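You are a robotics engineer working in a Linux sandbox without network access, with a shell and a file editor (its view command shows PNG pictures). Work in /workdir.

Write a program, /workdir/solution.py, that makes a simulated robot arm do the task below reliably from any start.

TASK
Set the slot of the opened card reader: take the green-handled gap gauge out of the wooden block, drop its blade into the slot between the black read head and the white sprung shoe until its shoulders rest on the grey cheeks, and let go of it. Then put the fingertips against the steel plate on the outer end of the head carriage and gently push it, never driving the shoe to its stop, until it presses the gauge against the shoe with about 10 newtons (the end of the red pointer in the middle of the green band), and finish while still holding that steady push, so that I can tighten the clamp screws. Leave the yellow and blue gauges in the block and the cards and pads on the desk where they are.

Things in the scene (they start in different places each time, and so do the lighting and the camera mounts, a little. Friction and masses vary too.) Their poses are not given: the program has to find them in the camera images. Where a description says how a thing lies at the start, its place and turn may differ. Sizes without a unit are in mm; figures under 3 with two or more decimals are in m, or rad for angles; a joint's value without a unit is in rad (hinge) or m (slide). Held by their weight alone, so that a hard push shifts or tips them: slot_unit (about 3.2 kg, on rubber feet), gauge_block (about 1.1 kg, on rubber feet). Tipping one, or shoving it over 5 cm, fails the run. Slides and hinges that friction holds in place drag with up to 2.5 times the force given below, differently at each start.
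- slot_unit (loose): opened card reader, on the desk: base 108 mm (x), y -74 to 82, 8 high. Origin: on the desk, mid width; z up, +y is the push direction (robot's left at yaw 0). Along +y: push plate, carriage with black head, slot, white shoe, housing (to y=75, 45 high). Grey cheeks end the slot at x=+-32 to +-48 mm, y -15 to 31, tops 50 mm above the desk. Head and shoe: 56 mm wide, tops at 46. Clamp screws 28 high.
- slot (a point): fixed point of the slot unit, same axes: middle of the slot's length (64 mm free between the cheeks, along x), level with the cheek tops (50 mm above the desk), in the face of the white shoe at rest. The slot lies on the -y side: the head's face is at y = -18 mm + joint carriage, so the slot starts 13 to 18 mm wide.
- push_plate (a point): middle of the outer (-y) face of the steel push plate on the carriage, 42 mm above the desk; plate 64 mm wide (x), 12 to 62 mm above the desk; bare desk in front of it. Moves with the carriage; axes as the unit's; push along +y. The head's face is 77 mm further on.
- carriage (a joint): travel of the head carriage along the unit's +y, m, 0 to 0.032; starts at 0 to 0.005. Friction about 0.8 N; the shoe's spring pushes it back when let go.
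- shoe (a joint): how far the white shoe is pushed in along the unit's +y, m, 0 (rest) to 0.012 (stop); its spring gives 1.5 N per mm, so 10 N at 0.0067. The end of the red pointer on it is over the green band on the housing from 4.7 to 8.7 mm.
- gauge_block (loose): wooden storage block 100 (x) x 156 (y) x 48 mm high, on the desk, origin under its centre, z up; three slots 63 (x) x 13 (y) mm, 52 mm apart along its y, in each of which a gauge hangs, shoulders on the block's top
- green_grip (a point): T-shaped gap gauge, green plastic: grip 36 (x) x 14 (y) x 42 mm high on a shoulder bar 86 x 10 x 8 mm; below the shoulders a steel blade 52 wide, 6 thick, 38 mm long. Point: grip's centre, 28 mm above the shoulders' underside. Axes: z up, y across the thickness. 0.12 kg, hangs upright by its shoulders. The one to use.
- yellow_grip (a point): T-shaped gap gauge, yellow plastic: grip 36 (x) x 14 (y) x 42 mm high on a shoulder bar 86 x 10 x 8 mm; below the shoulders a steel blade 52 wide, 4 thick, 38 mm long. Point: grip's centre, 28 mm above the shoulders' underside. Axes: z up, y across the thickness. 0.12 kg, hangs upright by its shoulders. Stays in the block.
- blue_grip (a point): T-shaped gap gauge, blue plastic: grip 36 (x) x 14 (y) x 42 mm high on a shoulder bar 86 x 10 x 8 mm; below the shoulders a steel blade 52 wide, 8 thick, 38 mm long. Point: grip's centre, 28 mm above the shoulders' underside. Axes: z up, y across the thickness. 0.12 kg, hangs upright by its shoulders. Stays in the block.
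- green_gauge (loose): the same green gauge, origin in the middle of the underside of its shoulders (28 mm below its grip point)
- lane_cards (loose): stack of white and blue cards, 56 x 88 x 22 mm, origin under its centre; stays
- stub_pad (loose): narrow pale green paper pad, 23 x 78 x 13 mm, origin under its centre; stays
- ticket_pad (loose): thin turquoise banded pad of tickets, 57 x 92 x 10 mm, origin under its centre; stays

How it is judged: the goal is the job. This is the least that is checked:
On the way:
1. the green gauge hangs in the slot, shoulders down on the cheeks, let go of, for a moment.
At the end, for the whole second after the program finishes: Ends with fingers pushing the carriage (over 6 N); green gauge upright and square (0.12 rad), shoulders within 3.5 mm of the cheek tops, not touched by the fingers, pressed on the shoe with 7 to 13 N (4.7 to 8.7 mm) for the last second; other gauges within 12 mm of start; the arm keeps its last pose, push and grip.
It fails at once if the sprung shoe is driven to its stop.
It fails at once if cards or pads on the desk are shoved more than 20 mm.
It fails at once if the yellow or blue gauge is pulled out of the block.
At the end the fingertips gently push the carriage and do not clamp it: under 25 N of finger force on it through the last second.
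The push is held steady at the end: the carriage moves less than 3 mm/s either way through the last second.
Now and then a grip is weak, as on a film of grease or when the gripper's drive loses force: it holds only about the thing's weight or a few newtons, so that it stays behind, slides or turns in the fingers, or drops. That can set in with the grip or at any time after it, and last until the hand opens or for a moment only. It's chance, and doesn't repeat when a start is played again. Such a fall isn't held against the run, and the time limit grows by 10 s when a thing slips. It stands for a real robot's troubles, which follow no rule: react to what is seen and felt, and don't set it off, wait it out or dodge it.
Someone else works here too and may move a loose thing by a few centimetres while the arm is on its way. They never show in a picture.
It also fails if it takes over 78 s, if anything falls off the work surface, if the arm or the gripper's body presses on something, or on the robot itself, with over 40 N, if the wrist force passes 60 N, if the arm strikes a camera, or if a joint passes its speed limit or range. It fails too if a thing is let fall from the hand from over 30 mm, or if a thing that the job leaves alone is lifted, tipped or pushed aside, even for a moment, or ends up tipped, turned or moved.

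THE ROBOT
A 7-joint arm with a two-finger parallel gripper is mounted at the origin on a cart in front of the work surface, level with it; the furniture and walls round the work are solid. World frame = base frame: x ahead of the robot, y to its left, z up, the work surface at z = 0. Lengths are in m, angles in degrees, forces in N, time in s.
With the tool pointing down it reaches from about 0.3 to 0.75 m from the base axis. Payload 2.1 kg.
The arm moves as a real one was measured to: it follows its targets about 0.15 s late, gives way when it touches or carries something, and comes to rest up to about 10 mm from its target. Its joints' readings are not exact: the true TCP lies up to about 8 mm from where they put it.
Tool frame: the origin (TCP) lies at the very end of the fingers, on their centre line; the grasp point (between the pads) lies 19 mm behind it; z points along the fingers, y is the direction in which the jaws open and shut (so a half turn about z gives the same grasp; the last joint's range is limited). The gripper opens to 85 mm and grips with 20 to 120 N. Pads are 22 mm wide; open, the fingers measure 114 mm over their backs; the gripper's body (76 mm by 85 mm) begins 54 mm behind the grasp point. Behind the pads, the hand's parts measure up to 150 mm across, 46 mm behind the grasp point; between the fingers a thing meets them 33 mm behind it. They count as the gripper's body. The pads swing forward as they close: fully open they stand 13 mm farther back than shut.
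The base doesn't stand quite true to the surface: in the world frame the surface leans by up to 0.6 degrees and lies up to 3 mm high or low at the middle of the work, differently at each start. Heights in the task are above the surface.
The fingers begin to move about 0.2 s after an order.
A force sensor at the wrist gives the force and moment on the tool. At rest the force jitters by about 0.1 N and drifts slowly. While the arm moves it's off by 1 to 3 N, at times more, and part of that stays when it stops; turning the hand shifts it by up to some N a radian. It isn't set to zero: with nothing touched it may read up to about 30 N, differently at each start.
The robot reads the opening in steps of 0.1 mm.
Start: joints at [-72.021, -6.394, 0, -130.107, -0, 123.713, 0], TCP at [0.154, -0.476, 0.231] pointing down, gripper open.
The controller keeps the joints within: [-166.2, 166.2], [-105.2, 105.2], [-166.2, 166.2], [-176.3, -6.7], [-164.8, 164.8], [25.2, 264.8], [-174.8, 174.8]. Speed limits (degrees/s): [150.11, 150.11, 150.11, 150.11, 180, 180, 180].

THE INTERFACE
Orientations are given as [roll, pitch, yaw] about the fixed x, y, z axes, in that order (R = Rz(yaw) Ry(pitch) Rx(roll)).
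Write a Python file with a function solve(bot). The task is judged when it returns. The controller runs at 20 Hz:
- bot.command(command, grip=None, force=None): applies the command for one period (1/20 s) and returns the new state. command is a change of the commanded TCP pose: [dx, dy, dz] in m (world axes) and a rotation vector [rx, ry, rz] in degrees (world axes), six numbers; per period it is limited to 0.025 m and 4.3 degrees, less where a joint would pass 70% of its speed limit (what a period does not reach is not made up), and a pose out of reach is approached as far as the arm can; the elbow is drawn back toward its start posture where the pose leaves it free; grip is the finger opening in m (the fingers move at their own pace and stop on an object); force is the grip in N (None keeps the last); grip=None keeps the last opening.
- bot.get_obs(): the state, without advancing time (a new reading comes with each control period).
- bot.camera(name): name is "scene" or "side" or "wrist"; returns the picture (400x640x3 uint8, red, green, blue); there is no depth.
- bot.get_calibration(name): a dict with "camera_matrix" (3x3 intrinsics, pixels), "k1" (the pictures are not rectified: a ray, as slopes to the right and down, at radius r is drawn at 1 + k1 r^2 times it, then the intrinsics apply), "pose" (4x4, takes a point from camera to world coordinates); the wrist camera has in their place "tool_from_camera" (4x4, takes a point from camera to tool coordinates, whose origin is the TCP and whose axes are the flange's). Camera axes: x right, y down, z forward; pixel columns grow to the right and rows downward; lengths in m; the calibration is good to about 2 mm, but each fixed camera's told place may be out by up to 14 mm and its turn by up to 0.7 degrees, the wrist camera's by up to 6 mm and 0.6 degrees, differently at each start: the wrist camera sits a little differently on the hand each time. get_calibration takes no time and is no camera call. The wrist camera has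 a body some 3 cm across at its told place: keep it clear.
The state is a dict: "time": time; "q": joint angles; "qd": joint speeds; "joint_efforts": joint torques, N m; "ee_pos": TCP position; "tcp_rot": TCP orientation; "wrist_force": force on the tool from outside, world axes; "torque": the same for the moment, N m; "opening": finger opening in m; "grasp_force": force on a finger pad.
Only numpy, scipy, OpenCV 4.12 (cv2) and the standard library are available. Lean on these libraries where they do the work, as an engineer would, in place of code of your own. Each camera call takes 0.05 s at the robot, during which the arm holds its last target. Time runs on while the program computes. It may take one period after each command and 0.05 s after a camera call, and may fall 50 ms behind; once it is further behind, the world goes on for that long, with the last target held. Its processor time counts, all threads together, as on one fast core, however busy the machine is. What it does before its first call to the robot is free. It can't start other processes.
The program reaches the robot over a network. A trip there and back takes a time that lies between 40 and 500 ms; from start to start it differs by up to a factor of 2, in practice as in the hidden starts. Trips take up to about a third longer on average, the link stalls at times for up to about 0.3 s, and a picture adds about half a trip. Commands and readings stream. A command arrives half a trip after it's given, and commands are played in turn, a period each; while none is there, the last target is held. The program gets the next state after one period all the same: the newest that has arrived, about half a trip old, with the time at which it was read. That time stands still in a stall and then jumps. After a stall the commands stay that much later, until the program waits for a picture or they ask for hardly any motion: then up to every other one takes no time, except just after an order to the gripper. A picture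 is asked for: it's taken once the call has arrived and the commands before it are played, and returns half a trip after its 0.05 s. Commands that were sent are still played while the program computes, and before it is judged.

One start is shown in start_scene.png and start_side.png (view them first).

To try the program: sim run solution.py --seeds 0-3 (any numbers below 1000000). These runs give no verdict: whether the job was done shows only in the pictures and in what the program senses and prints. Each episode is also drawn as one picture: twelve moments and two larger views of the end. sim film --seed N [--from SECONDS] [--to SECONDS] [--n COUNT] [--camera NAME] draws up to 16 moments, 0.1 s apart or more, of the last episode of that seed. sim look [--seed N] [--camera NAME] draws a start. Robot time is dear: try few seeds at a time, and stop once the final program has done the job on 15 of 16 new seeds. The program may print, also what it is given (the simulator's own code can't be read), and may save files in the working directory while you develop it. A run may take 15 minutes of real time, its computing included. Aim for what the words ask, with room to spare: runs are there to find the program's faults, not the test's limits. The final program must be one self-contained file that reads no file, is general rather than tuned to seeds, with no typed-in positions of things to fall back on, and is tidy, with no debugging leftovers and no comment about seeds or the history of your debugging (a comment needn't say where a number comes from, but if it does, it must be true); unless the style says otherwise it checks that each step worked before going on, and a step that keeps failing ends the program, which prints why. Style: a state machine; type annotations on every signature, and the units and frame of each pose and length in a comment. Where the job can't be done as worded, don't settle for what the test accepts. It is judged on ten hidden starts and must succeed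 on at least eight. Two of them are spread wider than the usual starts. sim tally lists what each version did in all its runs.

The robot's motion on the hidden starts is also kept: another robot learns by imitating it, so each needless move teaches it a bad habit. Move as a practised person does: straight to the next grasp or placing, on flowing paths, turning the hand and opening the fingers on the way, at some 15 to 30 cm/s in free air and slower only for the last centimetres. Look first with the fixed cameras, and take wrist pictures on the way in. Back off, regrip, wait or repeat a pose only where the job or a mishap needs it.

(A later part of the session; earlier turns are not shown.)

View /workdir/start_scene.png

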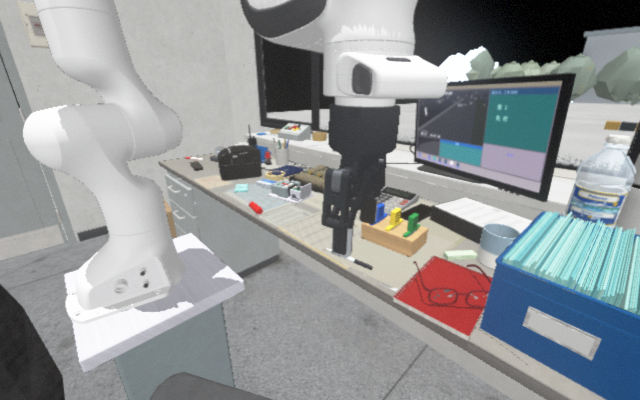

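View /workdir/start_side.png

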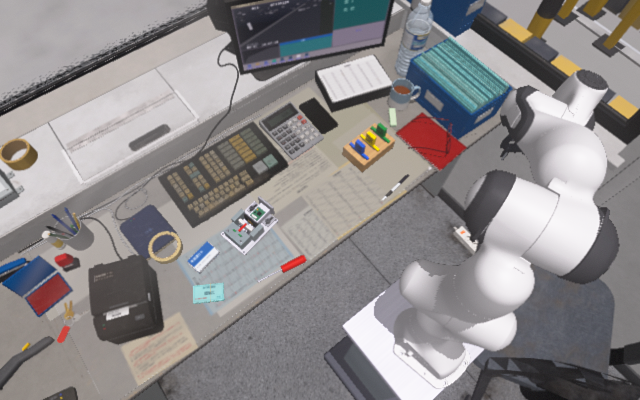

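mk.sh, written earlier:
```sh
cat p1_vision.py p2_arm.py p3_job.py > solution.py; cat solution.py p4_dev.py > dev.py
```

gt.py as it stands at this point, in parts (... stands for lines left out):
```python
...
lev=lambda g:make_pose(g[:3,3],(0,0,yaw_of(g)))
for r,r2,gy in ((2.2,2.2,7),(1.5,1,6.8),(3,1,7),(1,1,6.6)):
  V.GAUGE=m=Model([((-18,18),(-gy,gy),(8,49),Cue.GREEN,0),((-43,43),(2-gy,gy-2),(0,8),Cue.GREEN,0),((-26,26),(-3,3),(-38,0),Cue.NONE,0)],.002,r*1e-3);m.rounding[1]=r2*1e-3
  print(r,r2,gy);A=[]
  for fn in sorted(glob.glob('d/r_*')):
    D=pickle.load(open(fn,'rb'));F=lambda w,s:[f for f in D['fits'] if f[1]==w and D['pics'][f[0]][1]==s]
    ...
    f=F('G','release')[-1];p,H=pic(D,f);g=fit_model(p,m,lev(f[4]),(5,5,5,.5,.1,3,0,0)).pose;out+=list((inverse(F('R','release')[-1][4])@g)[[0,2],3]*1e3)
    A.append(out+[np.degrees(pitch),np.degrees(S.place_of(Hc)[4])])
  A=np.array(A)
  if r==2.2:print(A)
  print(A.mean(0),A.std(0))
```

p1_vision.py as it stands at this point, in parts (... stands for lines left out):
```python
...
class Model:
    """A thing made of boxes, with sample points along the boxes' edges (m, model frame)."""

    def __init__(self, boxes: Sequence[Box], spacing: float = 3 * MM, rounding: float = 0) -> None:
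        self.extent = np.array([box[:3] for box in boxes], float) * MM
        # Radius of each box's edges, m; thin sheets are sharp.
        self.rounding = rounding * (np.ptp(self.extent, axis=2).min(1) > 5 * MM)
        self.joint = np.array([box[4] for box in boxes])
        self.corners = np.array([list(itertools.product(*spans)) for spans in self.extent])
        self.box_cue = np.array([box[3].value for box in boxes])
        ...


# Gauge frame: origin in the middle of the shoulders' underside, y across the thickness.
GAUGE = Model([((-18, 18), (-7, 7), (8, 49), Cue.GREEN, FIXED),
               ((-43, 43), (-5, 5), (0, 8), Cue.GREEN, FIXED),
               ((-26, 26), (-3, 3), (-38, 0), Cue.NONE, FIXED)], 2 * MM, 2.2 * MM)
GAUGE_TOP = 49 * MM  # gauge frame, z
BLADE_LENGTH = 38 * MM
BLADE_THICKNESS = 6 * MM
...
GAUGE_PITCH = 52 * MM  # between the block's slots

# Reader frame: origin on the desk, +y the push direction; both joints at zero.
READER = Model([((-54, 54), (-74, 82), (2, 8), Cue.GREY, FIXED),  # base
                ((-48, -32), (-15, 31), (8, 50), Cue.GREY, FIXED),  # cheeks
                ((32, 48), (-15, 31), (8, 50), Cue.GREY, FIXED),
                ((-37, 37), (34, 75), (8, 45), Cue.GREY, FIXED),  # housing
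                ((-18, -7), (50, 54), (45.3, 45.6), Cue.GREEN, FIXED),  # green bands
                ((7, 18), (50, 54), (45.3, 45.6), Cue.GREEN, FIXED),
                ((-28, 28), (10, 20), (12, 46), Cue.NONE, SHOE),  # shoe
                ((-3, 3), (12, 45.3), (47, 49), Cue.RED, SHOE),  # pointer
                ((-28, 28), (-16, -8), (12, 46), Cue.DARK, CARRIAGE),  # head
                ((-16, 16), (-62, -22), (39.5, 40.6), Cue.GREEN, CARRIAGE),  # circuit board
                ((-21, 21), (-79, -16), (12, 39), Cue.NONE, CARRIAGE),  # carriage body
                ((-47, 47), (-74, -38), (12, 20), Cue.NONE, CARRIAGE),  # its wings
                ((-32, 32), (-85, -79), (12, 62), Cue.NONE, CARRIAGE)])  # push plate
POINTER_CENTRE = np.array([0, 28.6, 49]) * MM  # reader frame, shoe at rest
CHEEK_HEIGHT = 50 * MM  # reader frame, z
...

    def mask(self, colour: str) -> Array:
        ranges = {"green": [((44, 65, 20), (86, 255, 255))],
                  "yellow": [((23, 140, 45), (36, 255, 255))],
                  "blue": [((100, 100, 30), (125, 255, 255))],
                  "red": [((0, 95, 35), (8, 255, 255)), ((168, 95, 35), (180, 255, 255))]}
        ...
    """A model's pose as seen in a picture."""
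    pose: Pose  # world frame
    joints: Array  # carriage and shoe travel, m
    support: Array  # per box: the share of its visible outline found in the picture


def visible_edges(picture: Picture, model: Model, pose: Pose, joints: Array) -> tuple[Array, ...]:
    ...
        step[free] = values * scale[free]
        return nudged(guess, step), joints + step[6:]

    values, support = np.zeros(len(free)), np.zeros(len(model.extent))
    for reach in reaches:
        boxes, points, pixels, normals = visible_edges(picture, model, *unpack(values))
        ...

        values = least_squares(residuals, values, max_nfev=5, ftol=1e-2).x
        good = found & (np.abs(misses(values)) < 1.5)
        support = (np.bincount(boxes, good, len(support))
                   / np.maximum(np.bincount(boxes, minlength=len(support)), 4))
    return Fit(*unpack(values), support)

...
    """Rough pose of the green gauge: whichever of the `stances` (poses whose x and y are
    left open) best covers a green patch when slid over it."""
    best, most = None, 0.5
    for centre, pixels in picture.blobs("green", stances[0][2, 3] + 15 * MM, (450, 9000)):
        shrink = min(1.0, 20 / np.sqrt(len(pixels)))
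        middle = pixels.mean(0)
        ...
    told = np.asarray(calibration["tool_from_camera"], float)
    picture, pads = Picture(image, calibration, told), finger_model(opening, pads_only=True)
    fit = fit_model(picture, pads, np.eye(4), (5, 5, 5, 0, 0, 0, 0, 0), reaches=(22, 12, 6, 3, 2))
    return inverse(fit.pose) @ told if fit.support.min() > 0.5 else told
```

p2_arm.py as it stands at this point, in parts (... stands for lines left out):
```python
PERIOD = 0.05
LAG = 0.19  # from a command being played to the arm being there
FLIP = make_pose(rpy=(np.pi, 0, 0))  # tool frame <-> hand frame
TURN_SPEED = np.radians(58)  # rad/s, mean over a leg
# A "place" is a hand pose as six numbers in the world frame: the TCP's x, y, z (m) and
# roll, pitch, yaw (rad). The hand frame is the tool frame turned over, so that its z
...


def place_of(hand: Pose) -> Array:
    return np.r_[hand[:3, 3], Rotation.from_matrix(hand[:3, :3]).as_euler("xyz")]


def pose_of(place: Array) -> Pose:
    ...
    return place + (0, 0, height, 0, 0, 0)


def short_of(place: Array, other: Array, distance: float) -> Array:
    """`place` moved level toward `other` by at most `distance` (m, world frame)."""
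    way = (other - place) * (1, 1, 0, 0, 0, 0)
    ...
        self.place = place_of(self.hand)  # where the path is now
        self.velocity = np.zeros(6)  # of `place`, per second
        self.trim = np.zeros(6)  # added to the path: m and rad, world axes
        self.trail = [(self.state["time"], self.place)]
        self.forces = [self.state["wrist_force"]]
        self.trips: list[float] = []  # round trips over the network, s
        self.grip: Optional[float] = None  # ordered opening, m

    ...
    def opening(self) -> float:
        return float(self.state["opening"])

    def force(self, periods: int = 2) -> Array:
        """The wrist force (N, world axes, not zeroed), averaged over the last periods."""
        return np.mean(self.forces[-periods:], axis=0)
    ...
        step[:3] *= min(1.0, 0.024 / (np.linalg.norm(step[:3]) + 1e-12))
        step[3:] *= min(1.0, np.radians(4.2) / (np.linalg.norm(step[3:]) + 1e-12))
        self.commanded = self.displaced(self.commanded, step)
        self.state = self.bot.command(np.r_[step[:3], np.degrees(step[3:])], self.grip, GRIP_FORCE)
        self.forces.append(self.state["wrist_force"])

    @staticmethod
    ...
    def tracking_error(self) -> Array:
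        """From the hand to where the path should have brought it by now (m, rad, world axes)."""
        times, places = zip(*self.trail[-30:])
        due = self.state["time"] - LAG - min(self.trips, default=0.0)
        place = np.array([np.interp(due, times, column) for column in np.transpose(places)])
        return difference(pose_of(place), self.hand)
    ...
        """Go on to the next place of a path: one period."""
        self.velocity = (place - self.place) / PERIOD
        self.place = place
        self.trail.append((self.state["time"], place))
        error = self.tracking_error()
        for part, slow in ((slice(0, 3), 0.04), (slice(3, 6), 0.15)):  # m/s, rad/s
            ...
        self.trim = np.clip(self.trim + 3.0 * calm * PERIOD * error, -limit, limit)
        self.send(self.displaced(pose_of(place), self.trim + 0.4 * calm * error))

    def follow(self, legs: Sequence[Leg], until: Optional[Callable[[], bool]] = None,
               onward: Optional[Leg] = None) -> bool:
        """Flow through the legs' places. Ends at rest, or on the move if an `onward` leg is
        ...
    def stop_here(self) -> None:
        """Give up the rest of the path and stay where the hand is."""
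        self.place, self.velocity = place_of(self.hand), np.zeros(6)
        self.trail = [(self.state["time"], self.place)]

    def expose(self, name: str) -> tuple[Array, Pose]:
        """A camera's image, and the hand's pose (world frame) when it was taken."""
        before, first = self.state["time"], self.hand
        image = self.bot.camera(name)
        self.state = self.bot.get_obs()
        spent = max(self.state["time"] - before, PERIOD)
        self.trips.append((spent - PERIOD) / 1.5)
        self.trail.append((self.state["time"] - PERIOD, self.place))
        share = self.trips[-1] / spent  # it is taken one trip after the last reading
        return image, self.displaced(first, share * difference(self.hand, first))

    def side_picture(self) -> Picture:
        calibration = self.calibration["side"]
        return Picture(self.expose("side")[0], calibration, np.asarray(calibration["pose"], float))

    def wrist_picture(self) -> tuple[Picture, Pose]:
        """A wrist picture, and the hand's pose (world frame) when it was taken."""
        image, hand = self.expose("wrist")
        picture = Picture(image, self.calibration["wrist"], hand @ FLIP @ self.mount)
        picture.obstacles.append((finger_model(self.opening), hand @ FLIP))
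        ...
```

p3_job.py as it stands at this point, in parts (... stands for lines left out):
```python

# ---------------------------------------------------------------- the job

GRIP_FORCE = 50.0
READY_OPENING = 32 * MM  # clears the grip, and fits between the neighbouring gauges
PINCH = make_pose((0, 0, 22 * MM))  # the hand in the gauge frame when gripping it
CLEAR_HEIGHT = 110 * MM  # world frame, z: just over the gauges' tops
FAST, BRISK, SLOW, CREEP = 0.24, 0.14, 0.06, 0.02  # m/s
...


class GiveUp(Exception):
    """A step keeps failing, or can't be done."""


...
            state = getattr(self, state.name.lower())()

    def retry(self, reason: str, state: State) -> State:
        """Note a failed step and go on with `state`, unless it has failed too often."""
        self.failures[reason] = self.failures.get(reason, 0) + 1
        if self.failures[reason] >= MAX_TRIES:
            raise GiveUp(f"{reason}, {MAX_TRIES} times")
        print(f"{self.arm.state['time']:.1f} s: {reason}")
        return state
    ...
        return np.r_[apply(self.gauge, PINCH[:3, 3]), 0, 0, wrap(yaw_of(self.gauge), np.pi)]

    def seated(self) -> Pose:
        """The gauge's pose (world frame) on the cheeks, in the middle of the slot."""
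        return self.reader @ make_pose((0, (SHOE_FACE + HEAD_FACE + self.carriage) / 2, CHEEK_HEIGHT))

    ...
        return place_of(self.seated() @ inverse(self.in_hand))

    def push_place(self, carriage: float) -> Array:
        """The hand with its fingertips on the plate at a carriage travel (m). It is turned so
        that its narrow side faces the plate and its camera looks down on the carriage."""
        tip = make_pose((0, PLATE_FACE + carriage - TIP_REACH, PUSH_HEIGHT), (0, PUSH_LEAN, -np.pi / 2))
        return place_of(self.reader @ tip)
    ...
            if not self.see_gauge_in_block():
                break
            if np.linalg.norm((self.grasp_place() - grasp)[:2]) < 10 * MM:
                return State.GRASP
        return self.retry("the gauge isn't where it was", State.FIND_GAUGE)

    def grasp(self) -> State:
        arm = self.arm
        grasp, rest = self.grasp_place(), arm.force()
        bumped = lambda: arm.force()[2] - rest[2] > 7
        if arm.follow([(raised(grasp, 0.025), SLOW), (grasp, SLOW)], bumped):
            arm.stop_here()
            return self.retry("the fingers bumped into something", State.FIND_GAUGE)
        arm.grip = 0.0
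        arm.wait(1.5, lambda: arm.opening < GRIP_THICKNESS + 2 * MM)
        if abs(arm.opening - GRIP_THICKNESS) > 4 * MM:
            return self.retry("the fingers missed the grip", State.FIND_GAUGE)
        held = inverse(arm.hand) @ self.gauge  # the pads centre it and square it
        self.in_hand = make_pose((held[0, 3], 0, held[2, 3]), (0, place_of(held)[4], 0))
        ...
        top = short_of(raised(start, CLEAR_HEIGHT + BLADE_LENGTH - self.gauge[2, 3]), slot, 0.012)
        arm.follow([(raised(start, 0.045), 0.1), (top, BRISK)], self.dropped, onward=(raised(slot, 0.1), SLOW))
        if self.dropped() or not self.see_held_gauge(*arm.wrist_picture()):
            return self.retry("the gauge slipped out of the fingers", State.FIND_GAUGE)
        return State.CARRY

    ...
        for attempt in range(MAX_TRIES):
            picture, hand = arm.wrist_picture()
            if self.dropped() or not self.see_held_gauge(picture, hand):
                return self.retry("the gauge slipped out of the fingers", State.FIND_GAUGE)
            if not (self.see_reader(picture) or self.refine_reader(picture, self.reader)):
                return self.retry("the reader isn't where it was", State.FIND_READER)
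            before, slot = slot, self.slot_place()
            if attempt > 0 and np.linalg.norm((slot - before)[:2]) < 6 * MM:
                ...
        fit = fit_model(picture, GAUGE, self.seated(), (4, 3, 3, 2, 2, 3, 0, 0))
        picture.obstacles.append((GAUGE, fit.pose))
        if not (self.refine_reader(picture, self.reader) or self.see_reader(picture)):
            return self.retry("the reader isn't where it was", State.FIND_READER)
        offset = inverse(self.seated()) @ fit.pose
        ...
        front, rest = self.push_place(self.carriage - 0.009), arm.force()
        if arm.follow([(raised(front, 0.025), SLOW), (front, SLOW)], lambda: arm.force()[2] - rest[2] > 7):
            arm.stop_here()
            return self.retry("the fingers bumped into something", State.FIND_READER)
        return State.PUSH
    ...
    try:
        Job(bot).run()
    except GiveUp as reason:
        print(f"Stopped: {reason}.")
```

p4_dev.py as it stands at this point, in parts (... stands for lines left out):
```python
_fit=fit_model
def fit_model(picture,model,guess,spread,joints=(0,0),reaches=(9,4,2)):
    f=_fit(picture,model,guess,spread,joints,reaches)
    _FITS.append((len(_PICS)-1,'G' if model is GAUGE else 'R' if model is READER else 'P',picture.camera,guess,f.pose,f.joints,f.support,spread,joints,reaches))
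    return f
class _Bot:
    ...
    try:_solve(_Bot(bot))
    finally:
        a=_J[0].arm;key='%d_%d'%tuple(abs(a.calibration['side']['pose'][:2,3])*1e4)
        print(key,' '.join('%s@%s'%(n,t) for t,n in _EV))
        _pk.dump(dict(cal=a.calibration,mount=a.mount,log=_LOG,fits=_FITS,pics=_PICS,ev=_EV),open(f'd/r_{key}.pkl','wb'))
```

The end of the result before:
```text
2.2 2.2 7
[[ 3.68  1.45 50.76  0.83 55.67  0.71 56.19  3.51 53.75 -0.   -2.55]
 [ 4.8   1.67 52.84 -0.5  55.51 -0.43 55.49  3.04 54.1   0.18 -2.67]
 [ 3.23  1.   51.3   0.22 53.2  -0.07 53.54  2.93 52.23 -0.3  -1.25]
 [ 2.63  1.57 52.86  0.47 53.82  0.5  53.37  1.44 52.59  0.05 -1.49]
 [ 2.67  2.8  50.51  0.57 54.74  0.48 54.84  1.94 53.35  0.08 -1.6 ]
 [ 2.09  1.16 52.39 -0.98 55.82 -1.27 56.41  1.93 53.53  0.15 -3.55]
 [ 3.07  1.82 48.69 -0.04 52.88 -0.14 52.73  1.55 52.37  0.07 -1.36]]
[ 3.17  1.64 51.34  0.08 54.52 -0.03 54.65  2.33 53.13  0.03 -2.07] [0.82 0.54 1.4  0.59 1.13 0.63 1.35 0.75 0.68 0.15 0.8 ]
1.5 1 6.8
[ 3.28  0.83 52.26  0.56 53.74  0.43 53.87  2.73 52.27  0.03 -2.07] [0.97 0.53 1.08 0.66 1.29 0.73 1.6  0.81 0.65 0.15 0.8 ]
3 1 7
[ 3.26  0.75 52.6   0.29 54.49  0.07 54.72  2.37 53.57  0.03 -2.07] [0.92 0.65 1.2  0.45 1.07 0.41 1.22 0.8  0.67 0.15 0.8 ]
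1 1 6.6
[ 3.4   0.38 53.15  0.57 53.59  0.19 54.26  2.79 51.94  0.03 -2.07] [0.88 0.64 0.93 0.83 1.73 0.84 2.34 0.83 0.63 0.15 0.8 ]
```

```bash
cd /workdir; sed -i 's/^for r,r2,gy in .*/for r,r2,gy,g1,bx in ((2.2,2.2,7,50,43),(2.2,1,7,50,43),(2.2,1,7,51,43),(1.5,1,7,50,43),(3,1.5,7,50,43),(3,1.5,7,50.5,43.5)):/; s/(8,49)/(8,g1)/; s/(-43,43)/(-bx,bx)/; s/print(r,r2,gy)/print(r,r2,gy,g1,bx)/; s/  if r==2.2:print(A)//; s/R=lev(F(.R.,.carry.)\[-1\]\[4\])/R=lev(F("R","carry")[-1][4]@make_pose((0,0,.05)))@make_pose((0,0,-.05))/' gt.py; OMP_NUM_THREADS=1 python3 gt.py
```

```text
2.2 2.2 7 50 43
[ 3.08  2.67 50.47  1.21 53.18  1.05 53.36  2.61 51.77  0.03 -2.07] [0.84 0.41 1.02 0.51 1.13 0.57 1.39 0.77 0.65 0.15 0.8 ]
2.2 1 7 50 43
[ 3.21  2.61 50.35  1.66 52.57  1.56 52.72  2.94 51.32  0.03 -2.07] [0.91 0.51 1.01 0.42 1.01 0.46 1.22 0.79 0.64 0.15 0.8 ]
2.2 1 7 51 43
[ 3.17  2.92 48.94  2.04 51.23  1.88 51.48  3.2  49.98  0.03 -2.07] [0.91 0.45 1.66 0.43 1.01 0.39 1.37 0.81 0.62 0.15 0.8 ]
1.5 1 7 50 43
[ 3.24  3.65 48.61  1.79 52.18  1.79 52.21  3.21 50.52  0.03 -2.07] [0.85 0.52 1.13 0.52 1.18 0.57 1.44 0.8  0.61 0.15 0.8 ]
3 1.5 7 50 43
[ 3.36  1.57 52.32  1.25 53.36  1.02 53.65  2.49 52.43  0.03 -2.07] [0.72 0.49 0.95 0.4  1.01 0.41 1.23 0.8  0.66 0.15 0.8 ]
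3 1.5 7 50.5 43.5
[ 3.11  2.15 50.8   2.05 52.09  1.75 52.37  3.12 51.13  0.03 -2.07] [0.89 0.47 1.03 0.42 1.   0.47 1.37 0.85 0.64 0.15 0.8 ]
```

```bash
cd /workdir; python3 - <<'E'
s=open('p1_vision.py').read()
s=s.replace("spacing: float = 3 * MM, rounding: float = 0) -> None:","spacing: float = 3 * MM,\n                 rounding: Sequence[float] = ()) -> None:\n        \"\"\"`spacing` is that of the samples, `rounding` the first boxes' edge radii (both m).\"\"\"")
s=s.replace("        # Radius of each box's edges, m; thin sheets are sharp.\n        self.rounding = rounding * (np.ptp(self.extent, axis=2).min(1) > 5 * MM)\n","        self.rounding = np.r_[rounding, np.zeros(len(boxes) - len(rounding))]\n")
s=s.replace("(8, 49), Cue.GREEN, FIXED),","(8, 50.5), Cue.GREEN, FIXED),  # grip").replace("(0, 8), Cue.GREEN, FIXED),","(0, 8), Cue.GREEN, FIXED),  # shoulders")
s=s.replace("Cue.NONE, FIXED)], 2 * MM, 2.2 * MM)","Cue.NONE, FIXED)],  # blade\n              spacing=2 * MM, rounding=(2.2 * MM, 1 * MM))").replace("GAUGE_TOP = 49","GAUGE_TOP = 50")
s=s.replace("(-74, 82), (2, 8)","(-74, 82), (6.5, 8)").replace("((-37, 37), (34, 75)","((-38, 38), (33.5, 75)").replace("((-3, 3), (12, 45.3), (47, 49)","((-3.4, 3.4), (12.2, 45.3), (47.3, 48.8)").replace("(39.5, 40.6)","(39.2, 40.2)")
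s=s.replace("Cue.NONE, CARRIAGE)])  # push plate","Cue.NONE, CARRIAGE)],  # push plate\n               rounding=(0, MM, MM, MM))")
s=s.replace('''                  "yellow": [''','''                  "gauge": [((44, 80, 20), (70, 255, 255)), ((44, 150, 20), (78, 255, 255))],
                  "yellow": [''')
s=s.replace('''    support: Array  # per box: the share of its visible outline found in the picture
''','''    support: dict[Cue, float]  # the share of each kind of visible outline found in the picture
''')
s=s.replace("values, support = np.zeros(len(free)), np.zeros(len(model.extent))","values, support = np.zeros(len(free)), dict.fromkeys(Cue, 0.0)")
s=s.replace('''        support = (np.bincount(boxes, good, len(support))
                   / np.maximum(np.bincount(boxes, minlength=len(support)), 4))''','''        support = {cue: good[cues == cue.value].sum() / max(8, (cues == cue.value).sum()) for cue in Cue}''')
s=s.replace("fit.support.min() > 0.5","fit.support[Cue.DARK] > 0.5")
s=s.replace('''picture.blobs("green", stances[0][2, 3] + 15 * MM, (450, 9000))''','''picture.blobs("gauge", stances[0][2, 3] + 15 * MM, (450, 9000))''')
s=s.replace('''def wrap(''','''def levelled(pose: Pose, pivot: float = 0.0) -> Pose:
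    """`pose` stood upright about the point `pivot` (m) along its own z axis."""
    return make_pose(apply(pose, (0, 0, pivot)) - pivot * UP, (0, 0, yaw_of(pose)))


def wrap(''')
open('p1_vision.py','w').write(s)

s=open('p2_arm.py').read()
s=s.replace('''        self.trail = [(self.state["time"], self.place)]
        self.forces''','''        self.nudge = np.zeros(6)  # the proportional part of the correction, likewise
        self.clock = float(self.state["time"])  # the readings' time, run on through stalls
        self.stalled = False  # no new reading came in the last period
        self.backlog = 0.0  # how much later commands are played since a stall, s
        self.trail = [(self.clock, self.place)]
        self.forces''')
s=s.replace('''        self.state = self.bot.command(np.r_[step[:3], np.degrees(step[3:])], self.grip, GRIP_FORCE)
''','''        before = self.state["time"]
        self.state = self.bot.command(np.r_[step[:3], np.degrees(step[3:])], self.grip, GRIP_FORCE)
        self.stalled = self.state["time"] <= before
        self.clock = self.clock + PERIOD if self.stalled else max(self.clock, self.state["time"])
        if self.stalled:
            self.backlog += PERIOD
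        elif np.abs(step).max() < 0.2 * MM:
            self.backlog = max(0.0, self.backlog - PERIOD / 2)
''')
s=s.replace('''LAG - min(self.trips, default=0.0)''','''LAG - self.trip - self.backlog''')
s=s.replace('''    def force(self''','''    @property
    def trip(self) -> float:
        """The usual time (s) of a round trip over the network."""
        return float(np.percentile(self.trips, 30)) if self.trips else 0.0

    def force(self''')
a=s.index('        self.trail.append((self.state["time"], place))');b=s.index('    def follow')
s=s[:a]+'''        self.trail.append((self.clock, place))
        if not self.stalled:
            error = self.tracking_error()
            for part, slow in ((slice(0, 3), 0.04), (slice(3, 6), 0.15)):  # m/s, rad/s
                # At speed, an error along the path is only a matter of timing.
                rate = self.velocity[part]
                error[part] -= rate * (error[part] @ rate) / (rate @ rate + slow ** 2)
            error /= (1 + (np.linalg.norm(self.velocity[:3]) / 0.2) ** 2) * (1 + self.backlog / LAG)
            limit = np.r_[[0.03] * 3, [0.1] * 3]  # m, rad
            self.trim = np.clip(self.trim + 2.8 * PERIOD * error, -limit, limit)
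            self.nudge = 0.3 * error
        self.send(self.displaced(pose_of(place), self.trim + self.nudge))

'''+s[b:]
s=s.replace('''        self.trail = [(self.state["time"], self.place)]

''','''        self.trail = [(self.clock, self.place)]

''')
a=s.index('    def expose');b=s.index('    def side_picture')
s=s[:a]+'''    def expose(self, name: str) -> tuple[Array, Pose]:
        """A camera's image, and the hand's pose (world frame) when it was taken. A picture
        held up on the link while the hand moved can't be placed, and is taken again."""
        for _ in range(3):
            before, first = self.state["time"], self.hand
            image = self.bot.camera(name)
            self.state = self.bot.get_obs()
            self.clock, self.stalled, self.backlog = self.state["time"], False, 0.0
            self.trail.append((max(self.clock - PERIOD, self.trail[-1][0]), self.place))
            spent, moved = max(self.clock - before, PERIOD), difference(self.hand, first)
            trip = (spent - PERIOD) / 1.5
            prompt = abs(trip - self.trip) < 0.03 + 0.3 * self.trip
            self.trips.append(trip)
            if prompt or np.linalg.norm(moved[:3]) < 4 * MM:
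                break
        return image, self.displaced(first, moved * trip / spent)  # one trip after `before`

'''+s[b:]
s=s.replace('''def short_of(''','''def backed(place: Array, distance: float) -> Array:
    """`place` drawn back by `distance` (m) along the fingers."""
    return place + np.r_[pose_of(place)[:3, 2] * distance, 0, 0, 0]


def short_of(''')
s=s.replace('''    return np.r_[hand[:3, 3], Rotation.from_matrix(hand[:3, :3]).as_euler("xyz")]
''','''    """The place for a hand pose (world frame), its yaw kept within the last joint's range."""
    roll, pitch, yaw = Rotation.from_matrix(hand[:3, :3]).as_euler("xyz")
    bearing = np.arctan2(hand[1, 3], hand[0, 3])
    yaw = bearing + np.clip(wrap(yaw - bearing), -WRIST_RANGE, WRIST_RANGE)
    return np.r_[hand[:3, 3], roll, pitch, yaw]
''')
s=s.replace("TURN_SPEED =","GRIP_FORCE = 50.0\nWRIST_RANGE = np.radians(163)  # of the hand's yaw, either side of the arm's bearing\nTURN_SPEED =")
open('p2_arm.py','w').write(s)
E
cat > p3_job.py <<'E'


# ---------------------------------------------------------------- the job

FAST, BRISK, SLOW, CREEP = 0.24, 0.14, 0.06, 0.02  # m/s
JAW_PLAY = 18 * MM  # opening beyond the grip's size; still fits between neighbouring gauges
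PINCH_HEIGHT = 22 * MM  # of the TCP, gauge frame: keeps the knuckles above the neighbours
SCOOP_LEAN = np.radians(38)  # of the hand from the vertical when it takes a fallen gauge
CLEAR_HEIGHT = 110 * MM  # world frame, z: just over the tops of the gauges in the block
SEARCH_HEIGHT = 0.21  # of the TCP, world frame
PUSH_HEIGHT = 40 * MM  # of the TCP, reader frame
PUSH_LEAN = np.radians(8)  # brings the fingertips to the plate ahead of the knuckles
TIP_REACH = 11 * MM  # from the TCP to the side of the fingertips that pushes
SHOE_TARGET = 6.7 * MM  # shoe travel with the pointer in the middle of the green band
SHOE_SPRING = 1500.0  # N/m
USUAL_DRAG = 1.8  # N of the push lost to the carriage's and the gauge's friction
MAX_TRIES = 4
HALF_TURN = make_pose(rpy=(0, 0, np.pi))  # the gauge looks the same after it
# Ways the gauge may stand or lie (world frame; x and y left open).
HANGING = [make_pose((0, 0, BLOCK_HEIGHT), (0, 0, yaw)) for yaw in np.radians(np.arange(-90, 90, 7.5))]
FALLEN = [make_pose((0, 0, height), (np.radians(roll), 0, yaw))
          for height, roll in ((7 * MM, 85), (58 * MM, 85), (35 * MM, 50), (75 * MM, 50))
          for yaw in np.radians(np.arange(0, 360, 10))]


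class State(Enum):
    LOOK = auto()
    REACH = auto()
    GRASP = auto()
    LIFT = auto()
    CARRY = auto()
    INSERT = auto()
    RELEASE = auto()
    GO_TO_PLATE = auto()
    PUSH = auto()
    SEARCH = auto()
    DONE = auto()


class GiveUp(Exception):
    """A step keeps failing, or can't be done."""


class Job:
    """The state machine: each state's method does one step and returns the next state."""

    def __init__(self, bot: Any) -> None:
        self.arm = Arm(bot)
        self.gauge = np.eye(4)  # world frame, where it was last seen out of the hand
        self.pinch = np.eye(4)  # the hand in the gauge frame, as the grasp is planned
        self.width = GRIP_THICKNESS  # of the gauge between the pads in that grasp, m
        self.held = False
        self.in_hand = np.eye(4)  # the gauge in the hand frame, while it is held
        self.block = np.zeros(3)  # a point on the block, m, world frame
        self.reader = np.eye(4)  # world frame
        self.carriage = 2.5 * MM  # its travel
        self.missing: set[str] = set()  # the things whose poses aren't known
        self.failures: dict[str, int] = {}

    def run(self) -> None:
        state = State.LOOK
        while state is not State.DONE:
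            state = getattr(self, state.name.lower())()

    def retry(self, reason: str, state: State) -> State:
        """Note a failed step and go on with `state`, unless it has failed too often."""
        self.failures[reason] = self.failures.get(reason, 0) + 1
        if self.failures[reason] >= MAX_TRIES:
            raise GiveUp(f"{reason}, {MAX_TRIES} times")
        print(f"{self.arm.clock:.1f} s: {reason}")
        return state

    def lost(self, thing: str, reason: str) -> State:
        self.missing.add(thing)
        return self.retry(reason, State.SEARCH)

    def dropped(self) -> bool:
        """Whether the fingers have closed past the gauge they were holding."""
        return self.held and self.arm.opening < 0.6 * self.width

    def lost_from_hand(self) -> State:
        self.held = False
        return self.lost("gauge", "the gauge slipped out of the fingers")

    # ------------------------------------------------------------ seeing

    def see_gauge(self, picture: Picture, guess: Optional[Pose]) -> bool:
        """Update the loose gauge's pose from a guess (world frame), and plan the grasp."""
        if guess is None:
            return False
        hanging = lean_of(guess) < 0.01
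        fit = fit_model(picture, GAUGE, guess, (8, 8, 5, 0.7, 0.2, 8, 0, 0)) if hanging else None
        if fit is None or fit.support[Cue.GREEN] < 0.75:
            fit = fit_model(picture, GAUGE, guess, (10, 10, 10, 6, 6, 8, 0, 0), reaches=(16, 9, 5, 3, 2))
        if fit.support[Cue.GREEN] < 0.6:
            return False
        self.plan_grasp(fit.pose)
        picture.obstacles.append((GAUGE, fit.pose))
        return True

    def see_gauge_again(self) -> bool:
        """Look for the gauge near where it was; it may have been moved with its block."""
        picture, _ = self.arm.wrist_picture()
        stances = [make_pose(rpy=(0, 0, turn)) @ self.gauge for turn in np.radians(np.arange(-28, 29, 7))]
        return self.see_gauge(picture, spot_gauge(picture, stances)) or self.see_gauge(picture, self.gauge)

    def see_held_gauge(self, picture: Picture, hand: Pose) -> None:
        """Update where the gauge sits in the fingers: it may slide on the pads or turn between them."""
        def fit_from(guess: Pose, turn: float, reaches: Sequence[int]) -> Fit:
            axes = np.abs(self.in_hand[:3, :3].T)  # the spreads below are along the hand's axes
            spread = np.r_[axes @ (3, 1, 3), axes @ (0.5, turn, 0.5), 0, 0]
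            return fit_model(picture, GAUGE, guess, spread, reaches=reaches)

        expected = hand @ self.in_hand
        fit = fit_from(expected, 3, (7, 3))
        change = difference(fit.pose, expected)
        if fit.support[Cue.GREEN] < 0.7 or np.linalg.norm(change[:3]) > 5 * MM or np.linalg.norm(change[3:]) > 0.07:
            slips = [hand @ make_pose((0, 0, 0.012), (0, turn, 0)) @ make_pose((0, 0, -0.012 - slide)) @ self.in_hand
                     for turn in np.radians(np.arange(-40, 41, 8)) for slide in np.arange(-12, 25, 6) * MM]
            guess = spot_gauge(picture, slips)
            if guess is not None:
                fit = max(fit, fit_from(guess, 8, (14, 8, 4, 3)), key=lambda f: f.support[Cue.GREEN])
        else:  # a small turn is better known from the grasp than from this view
            fit = fit_from(expected, 0.05, (5, 2))
        if fit.support[Cue.GREEN] > 0.55:
            self.in_hand = inverse(hand) @ fit.pose
        picture.obstacles.append((GAUGE, hand @ self.in_hand))

    def see_reader(self, picture: Picture, swing: float = 30) -> bool:
        """Update the reader's pose; it may have been moved, and turned by `swing` degrees."""
        yaws = yaw_of(self.reader) + np.radians(np.arange(-swing, swing + 1, 2))
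        for guess in (spot_reader(picture, yaws), self.reader):
            if guess is not None:
                fit = fit_model(picture, READER, guess, (8, 8, 6, 1, 1, 5, 2, 0), (self.carriage, 0))
                if max(fit.support[Cue.RED], fit.support[Cue.GREEN]) > 0.6 and fit.support[Cue.GREY] > 0.45:
                    self.reader = levelled(fit.pose, CHEEK_HEIGHT)
                    self.carriage = float(np.clip(fit.joints[0], 0, FREE_TRAVEL))
                    return True
        return False

    def see_carriage(self, travel: float, leeway: float) -> bool:
        """From the pushing pose, update the reader's pose and the carriage's travel, given a
        guess of the travel (m) and how far off the reader's pose may be (mm)."""
        picture, _ = self.arm.wrist_picture()
        gauge_y = max((SHOE_FACE + HEAD_FACE) / 2, HEAD_FACE + travel + BLADE_THICKNESS / 2)  # reader frame
        picture.obstacles.append((GAUGE, self.reader @ make_pose((0, gauge_y, CHEEK_HEIGHT))))
        spread = (leeway, leeway, 3, 1, 1, 2, 6 / leeway, 0)
        fit = fit_model(picture, READER, self.reader, spread, (travel, 0), reaches=(12, 6))
        slide = slide_reader(picture, fit.pose, fit.joints)
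        fit = fit_model(picture, READER, fit.pose @ make_pose((0, slide, 0)), (2, 2, 2, 1, 1, 1, 2, 0),
                        fit.joints - (slide, 0), reaches=(3, 2))
        if fit.support[Cue.GREEN] < 0.6 or fit.support[Cue.GREY] < 0.4:
            return False
        self.reader, self.carriage = levelled(fit.pose, CHEEK_HEIGHT), float(fit.joints[0])
        return True

    # ------------------------------------------------------------ planning

    def plan_grasp(self, gauge: Pose) -> None:
        """Choose how to take a gauge (world frame): across its thickness if it stands, and
        across its width, with a leaning hand that can then stand it up, if it lies."""
        lean = lean_of(gauge)
        if lean < np.radians(40):
            gauge = levelled(gauge, PINCH_HEIGHT) if lean < np.radians(5) else gauge
            self.gauge = gauge if gauge[0, 0] > 0 else gauge @ HALF_TURN
            self.pinch, self.width = make_pose((0, 0, PINCH_HEIGHT)), GRIP_THICKNESS
        else:
            self.gauge = gauge if gauge[2, 1] > 0 else gauge @ HALF_TURN
            slant = min(lean - SCOOP_LEAN, np.radians(55))  # between the fingers and the blade
            self.pinch = make_pose((0, -1 * MM, PINCH_HEIGHT), (0, -slant, -np.pi / 2))
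            self.width = GRIP_WIDTH

    def grasp_place(self) -> Array:
        return place_of(self.gauge @ self.pinch)

    def seated(self) -> Pose:
        """The gauge's pose (world frame) on the cheeks, in the middle of the slot."""
        return self.reader @ make_pose((0, (SHOE_FACE + HEAD_FACE + self.carriage) / 2, CHEEK_HEIGHT))

    def is_seated(self) -> bool:
        offset = inverse(self.seated()) @ self.gauge
        return bool((np.abs(offset[:3, 3]) < (0.01, 0.009, 0.006)).all() and lean_of(offset) < 0.15)

    def slot_place(self) -> Array:
        """The hand when the gauge it holds is seated."""
        hand = self.seated() @ inverse(self.in_hand)
        if self.width == GRIP_WIDTH:  # the hand leans: away from the block if that is near
            leans_to_block = hand[:3, 2] @ self.reader[:3, 1] < 0
            if leans_to_block == (np.linalg.norm(self.block - hand[:3, 3]) < 0.35):
                hand = self.seated() @ HALF_TURN @ inverse(self.in_hand)
        return place_of(hand)

    def push_place(self, carriage: float) -> Array:
        """The hand with its fingertips on the plate at a carriage travel (m). It is turned so
        that its narrow side faces the plate and its camera looks down on the carriage."""
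        tip = make_pose((0, PLATE_FACE + carriage - TIP_REACH, PUSH_HEIGHT), (0, PUSH_LEAN, -np.pi / 2))
        return place_of(self.reader @ tip)

    # ------------------------------------------------------------ states

    def look(self) -> State:
        """Find both things roughly from the fixed camera, and calibrate the wrist camera."""
        arm = self.arm
        picture = arm.side_picture()
        arm.mount = calibrate_mount(arm.expose("wrist")[0], arm.calibration["wrist"], arm.opening)
        gauge = spot_gauge_in_block(picture)
        reader = spot_reader(picture, np.radians(np.arange(-88, 89, 4)))
        if gauge is None:
            self.missing.add("gauge")
        else:
            self.plan_grasp(gauge)
            self.block = gauge[:3, 3]
        if reader is None:
            self.missing.add("reader")
        else:
            self.reader = reader
        return State.SEARCH if self.missing else State.REACH

    def reach(self) -> State:
        """Come in over the gauge, correcting the aim from wrist pictures on the way."""
        arm = self.arm
        arm.grip = self.width + JAW_PLAY
        grasp = self.grasp_place()
        arm.follow([(short_of(backed(grasp, 0.12), arm.place, 0.015), FAST)], onward=(backed(grasp, 0.05), BRISK))
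        self.see_gauge_again()
        for _ in range(MAX_TRIES):
            grasp = self.grasp_place()
            arm.follow([(backed(grasp, 0.05), 0.12)], onward=(grasp, SLOW))
            if not self.see_gauge_again():
                break
            if np.linalg.norm((self.grasp_place() - grasp)[:2]) < 8 * MM:
                return State.GRASP
        return self.lost("gauge", "the gauge isn't where it was")

    def grasp(self) -> State:
        """Lower the fingers round the grip and close them."""
        arm = self.arm
        grasp, rest = self.grasp_place(), arm.force()
        if arm.follow([(backed(grasp, 0.03), 0.05), (grasp, SLOW)], lambda: arm.force()[2] - rest[2] > 7):
            arm.stop_here()
            if arm.place[2] - grasp[2] > 8 * MM:
                arm.follow([(backed(arm.place, 0.04), BRISK)])
                return self.retry("the fingers bumped into something", State.REACH)
            arm.follow([(raised(arm.place, 3 * MM), CREEP)])
        arm.grip = 0.0
        arm.wait(1.2, lambda: arm.opening < self.width + 3 * MM and arm.state["grasp_force"] > GRIP_FORCE / 3)
        if abs(arm.opening - self.width) > 4 * MM:
            return self.lost("gauge", "the fingers missed the grip")
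        if arm.state["grasp_force"] < GRIP_FORCE / 3:
            self.open_fingers()
            return self.retry("the grip is weak", State.GRASP if arm.opening > self.width else State.LIFT)
        miss = inverse(arm.hand) @ self.gauge @ self.pinch  # hand frame; the pads centre and square it
        turn = np.arctan2(miss[0, 2], miss[2, 2])
        self.in_hand = make_pose((miss[0, 3], 0, miss[2, 3]), (0, turn, 0)) @ inverse(self.pinch)
        self.held = True
        return State.LIFT

    def open_fingers(self) -> None:
        self.arm.grip = self.width + JAW_PLAY
        if not self.arm.wait(2.0, lambda: self.arm.opening > self.width + 6 * MM):
            raise GiveUp("the fingers don't open")
        self.held = False

    def carry_height(self) -> float:
        """Height of the TCP (m, world frame) at which the held gauge clears everything."""
        return CLEAR_HEIGHT + BLADE_LENGTH + inverse(self.in_hand)[2, 3]

    def lift(self) -> State:
        """Draw the gauge straight out, and check that it came along."""
        arm = self.arm
        start, slot = arm.place, self.slot_place()
        out = backed(start, 0.045) if self.width == GRIP_THICKNESS else raised(start, 0.045)
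        top = short_of(raised(out, max(0.02, self.carry_height() - out[2])), slot, 0.012)
        arm.follow([(out, 0.1), (top, BRISK)], self.dropped, onward=(short_of(top, slot, 0.05), SLOW))
        if self.dropped():
            return self.lost_from_hand()
        self.see_held_gauge(*arm.wrist_picture())
        return State.CARRY

    def carry(self) -> State:
        """Bring the blade over the slot, seeing gauge and reader together on the way in."""
        arm = self.arm
        slot = self.slot_place()
        if np.linalg.norm((arm.place - slot)[:2]) > 0.02:
            above = short_of(raised(slot, self.carry_height() - slot[2]), arm.place, 0.02)
            arm.follow([(above, FAST)], self.dropped, onward=(raised(slot, 0.055), 0.1))
        for attempt in range(MAX_TRIES):
            if self.dropped():
                return self.lost_from_hand()
            picture, hand = arm.wrist_picture()
            if self.dropped():
                return self.lost_from_hand()
            self.see_held_gauge(picture, hand)
            if not self.see_reader(picture):
                return self.lost("reader", "the reader isn't where it was")
            before, slot = slot, self.slot_place()
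            if attempt > 0 and np.linalg.norm((slot - before)[:3]) < 6 * MM:
                return State.INSERT
            arm.follow([(raised(slot, 0.055), 0.08)], self.dropped, onward=(slot, 0.04))
        return self.retry("the slot keeps moving in the pictures", State.CARRY)

    def insert(self) -> State:
        """Lower the blade into the slot until the shoulders are felt to land."""
        arm, reason = self.arm, "the blade missed the slot"
        aside = (0, 3.5, -3.5, 0)[self.failures.get(reason, 0)] * MM  # across the slot, after a miss
        slot, rest = self.slot_place() + np.r_[self.reader[:3, 1] * aside, 0, 0, 0], arm.force(4)

        def touching() -> bool:
            return self.dropped() or arm.force()[2] - rest[2] > 3.5

        def aligned() -> bool:
            off = (arm.hand[:2, 3] - slot[:2]) @ self.reader[:2, :2]  # m, reader frame
            return self.dropped() or bool((np.abs(off) < (3.5 * MM, 2 * MM)).all())

        arm.follow([(raised(slot, 0.04), 0.04)], touching, onward=(slot, 0.04))
        arm.wait(1.5, aligned)
        rest = arm.force(3)
        legs = [(raised(slot, 0.028), 0.04), (raised(slot, 0.008), SLOW), (raised(slot, -0.008), CREEP)]
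        if not arm.follow(legs, touching):
            arm.wait(0.4, touching)
        arm.stop_here()
        if self.dropped():
            return self.lost_from_hand()
        if arm.place[2] - slot[2] > 9 * MM:
            arm.follow([(raised(slot, 0.06), SLOW)], self.dropped)
            return self.retry(reason, State.CARRY)
        return State.RELEASE

    def release(self) -> State:
        """Let go, rise clear of the grip, and check that the gauge hangs in the slot."""
        arm = self.arm
        self.open_fingers()
        clear = raised(arm.place, self.seated()[2, 3] + GAUGE_TOP + 0.016 - arm.place[2])
        arm.follow([(clear, 0.1)], onward=(short_of(raised(clear, 0.004), self.push_place(0), 0.04), SLOW))
        picture, _ = arm.wrist_picture()
        if not (self.see_gauge(picture, self.seated()) and self.see_reader(picture) and self.is_seated()):
            self.missing.add("reader")
            return self.lost("gauge", "the gauge isn't seen seated")
        return State.GO_TO_PLATE

    def go_to_plate(self) -> State:
        """Shut the fingers and turn the hand on the way down to the front of the plate."""
        arm = self.arm
        arm.grip = 0.0
        front = self.push_place(self.carriage - 0.012)
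        over = raised(front, 0.045)
        halfway = (arm.place + over) / 2
        halfway[2] = max(halfway[2], self.seated()[2, 3] + GAUGE_TOP + 0.018)
        arm.follow([(halfway, BRISK), (over, BRISK)], onward=(front, SLOW))
        if not self.see_carriage(self.carriage, leeway=8):
            self.missing.add("gauge")
            return self.lost("reader", "the reader isn't where it was")
        front, rest = self.push_place(self.carriage - 0.009), arm.force()
        if arm.follow([(raised(front, 0.025), SLOW), (front, SLOW)], lambda: arm.force()[2] - rest[2] > 7,
                      onward=(self.push_place(self.carriage), CREEP)):
            arm.stop_here()
            self.missing.add("gauge")
            return self.lost("reader", "the fingers bumped into something by the plate")
        return State.PUSH

    def push(self) -> State:
        """Press by feel to about the wanted force, then set it by the carriage's travel as seen."""
        arm, axis = self.arm, self.reader[:3, 1]
        arm.follow([(self.push_place(self.carriage - 0.003), CREEP)], onward=(self.push_place(FREE_TRAVEL), CREEP))
        rest = arm.force(4)
        arm.follow([(self.push_place(FREE_TRAVEL), CREEP)], lambda: (rest - arm.force()) @ axis > 6,
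                   onward=(self.push_place(FREE_TRAVEL + SHOE_TARGET), CREEP))
        wanted = SHOE_SPRING * SHOE_TARGET
        goal = wanted + USUAL_DRAG
        for _ in range(MAX_TRIES):
            self.press(goal, rest)
            load = self.steady_load(rest)
            if not self.see_carriage(self.felt_travel(), leeway=2):
                print(f"Holding {load:.1f} N by feel alone: the carriage can't be made out.")
                return State.DONE
            shoe = self.carriage - FREE_TRAVEL
            if -0.7 * MM < shoe - SHOE_TARGET < 1.0 * MM:
                print(f"Holding: shoe in by {shoe / MM:.1f} mm ({SHOE_SPRING * shoe:.1f} N), push {load:.1f} N.")
                return State.DONE
            drag = np.clip(abs(load - SHOE_SPRING * shoe), 0.5, 5)  # it opposes the next move too
            goal = wanted + np.sign(SHOE_TARGET - shoe) * drag
        raise GiveUp("the push won't settle in the middle of the green band")

    def felt_travel(self) -> float:
        """The carriage's travel (m) going by the arm's own readings."""
        return float((self.arm.hand[:3, 3] - self.push_place(0)[:3]) @ self.reader[:3, 1])

    def press(self, goal: float, rest: Array) -> None:
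        """Bring the push on the plate to `goal` (N over the free reading `rest`, world axes),
        giving way to sideways forces."""
        arm, axis = self.arm, self.reader[:3, 1]
        sense = np.sign(goal - (rest - arm.force()) @ axis)
        for _ in range(round(5 / PERIOD)):
            force = arm.force() - rest
            load = float(-force @ axis)
            if (goal - load) * sense < 0.5:
                return
            if self.felt_travel() > FREE_TRAVEL + 12 * MM:
                break
            speed = sense * np.clip(abs(goal - load) * 3.5 * MM, 4.5 * MM, CREEP)
            velocity = speed * axis + 2 * MM * (force + load * axis)
            arm.shift(np.zeros(3) if arm.stalled else velocity / (1 + arm.backlog / LAG))
        raise GiveUp("the carriage doesn't push back as it should")

    def steady_load(self, rest: Array) -> float:
        """Hold the command until the hand is still; the push (N over `rest`) it then gives."""
        arm, seen = self.arm, []
        for _ in range(round(3 / PERIOD)):
            arm.shift(np.zeros(3))
            if not arm.stalled:
                seen.append(self.felt_travel())
            if len(seen) >= 7 and np.ptp(seen[-6:]) < 0.25 * MM and arm.backlog == 0:
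                return float((rest - arm.force(4)) @ self.reader[:3, 1])
        raise GiveUp("the push doesn't come to rest")

    def search(self) -> State:
        """Look down with the wrist camera for what is missing: from here, then across the desk."""
        arm = self.arm
        if not self.held:
            arm.grip = max(self.width + JAW_PLAY, arm.opening)
        here = raised(arm.place, SEARCH_HEIGHT - arm.place[2]) * (1, 1, 1, 0, 0, 0)
        sweep = [np.array([0.56 * np.cos(bearing), 0.56 * np.sin(bearing), SEARCH_HEIGHT + 0.03, 0, 0, 0])
                 for bearing in np.radians([-30, -10, 10, 30])]  # the arm's reach, world frame
        sweep.sort(key=lambda place: np.linalg.norm(place - here))
        rise = [(raised(arm.place, 0.13 - arm.place[2]), 0.1)] if arm.place[2] < 0.12 else []
        for place in ([here] if self.failures else []) + sweep:
            arm.follow(rise + [(place, 0.18)])
            rise = []
            picture, hand = arm.wrist_picture()
            if self.dropped():
                return self.lost_from_hand()
            if self.held:
                self.see_held_gauge(picture, hand)
            elif "gauge" in self.missing and any(self.see_gauge(picture, guess) for guess in (
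                    spot_gauge(picture, HANGING + FALLEN), self.seated())):
                self.missing.discard("gauge")
            if self.see_reader(picture, swing=80):
                self.missing.discard("reader")
            if not self.missing:
                return State.CARRY if self.held else State.GO_TO_PLATE if self.is_seated() else State.REACH
        raise GiveUp(f"can't find the {' or the '.join(sorted(self.missing))}")


def solve(bot: Any) -> None:
    try:
        Job(bot).run()
    except GiveUp as reason:
        print(f"Stopped: {reason}.")
E
python3 - <<'E'
s=open('p3_job.py').read()
s=s.replace("State.GRASP if arm.opening > self.width else State.LIFT","State.GRASP")
s=s.replace("[(backed(grasp, 0.03), 0.05), (grasp, SLOW)], lambda","legs, lambda").replace("        grasp, rest = self.grasp_place(), arm.force()\n","        grasp, rest = self.grasp_place(), arm.force()\n        legs = [(backed(grasp, 0.03), 0.05)] if arm.place[2] > grasp[2] + 0.03 else []\n        legs.append((grasp, SLOW))\n")
open('p3_job.py','w').write(s)
s=open('p4_dev.py').read()
s=s.replace("f.joints,f.support,","f.joints,np.array([f.support[c] for c in Cue][:4]),")
s=s.replace("        print(key,","""        try:
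            J=_J[0];f=_FITS[-1];n,st,_,b,im=_PICS[-1];p=Picture(im,a.calibration[n],f[2])
            g=_fit(p,GAUGE,f[4]@make_pose((0,f[5][0]-.005,.05)),(5,2,.1,1,0,1,0,0),reaches=(15,9,5,3))
            if st=='push':print('gauge in reader',(inverse(f[4])@g.pose)[:3,3]*1e3,round(g.support[Cue.GREEN],2),'min supports',[(w,np.min([x[6] for x in _FITS if x[1]==w],0)) for w in 'GR'])
        except Exception as e:print(e)
        print(key,""")
open('p4_dev.py','w').write(s)
E
mkdir -p d/old; mv d/r_* d/old; sh mk.sh; sim run dev.py --seeds 8-11
```

```text
seed 8: ran (17.14 s)
  peaks (forces smoothed over 0.04 s; joint_speed as a share of its limit): {'wrist_N': 12.06, 'joint_speed': 0.29}
  printed:
    Holding: shoe in by 6.1 mm (9.2 N), push 11.8 N.
    gauge in reader [ 3.86 13.32 50.06] 0.98 min supports [('G', array([0.93, 0.  , 0.  , 0.  ])), ('R', array([0.82, 0.  , 0.82, 0.39]))]
    343_4020 look@0.0 reach@0.2 grasp@3.3 lift@4.6 carry@5.6 insert@7.8 release@9.3 go_to_plate@10.2 push@12.7
seed 9: ran (18.62 s, 0.17 s of it while the program computed)
  peaks (forces smoothed over 0.04 s; joint_speed as a share of its limit): {'wrist_N': 11.69, 'joint_speed': 0.31}; upsets: ['slot_unit was moved 22 mm at 8.0 s']
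  printed:
    3.4 s: the gauge isn't where it was
    Holding: shoe in by 6.6 mm (10.0 N), push 11.6 N.
    gauge in reader [ 2.46 13.89 50.04] 1.0 min supports [('G', array([0., 0., 0., 0.])), ('R', array([0.04, 0.  , 0.  , 0.28]))]
    292_3845 look@0.0 reach@0.2 search@3.4 reach@4.0 grasp@5.2 lift@6.3 carry@7.3 insert@9.1 release@10.7 go_to_plate@11.6 push@14.2
seed 10: ran (18.99 s)
  peaks (forces smoothed over 0.04 s; joint_speed as a share of its limit): {'wrist_N': 11.58, 'joint_speed': 0.61}
  printed:
    Holding: shoe in by 6.1 mm (9.2 N), push 11.6 N.
    gauge in reader [ 3.81 13.35 50.06] 0.93 min supports [('G', array([0.93, 0.  , 0.  , 0.  ])), ('R', array([0., 0., 0., 0.]))]
    260_4197 look@0.0 search@0.2 reach@3.8 grasp@5.4 lift@6.7 carry@7.7 insert@9.4 release@11.1 go_to_plate@12.1 push@14.7
seed 11: ran (17.53 s, 0.05 s of it while the program computed)
  peaks (forces smoothed over 0.04 s; joint_speed as a share of its limit): {'wrist_N': 12.29, 'joint_speed': 0.48}
  printed:
    Holding: shoe in by 6.6 mm (9.9 N), push 11.9 N.
    gauge in reader [ 4.19 13.95 50.04] 0.87 min supports [('G', array([0.88, 0.  , 0.  , 0.  ])), ('R', array([0.85, 0.  , 0.81, 0.25]))]
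    70_3978 look@0.0 reach@0.3 grasp@3.1 lift@4.4 carry@5.4 insert@7.9 release@9.3 go_to_plate@10.2 push@12.8
seed 8 drawn, picture: /workdir/pics/film_26_8.png
seed 9 drawn, picture: /workdir/pics/film_26_9.png
seed 10 drawn, picture: /workdir/pics/film_26_10.png
seed 11 drawn, picture: /workdir/pics/film_26_11.png
4 run
```

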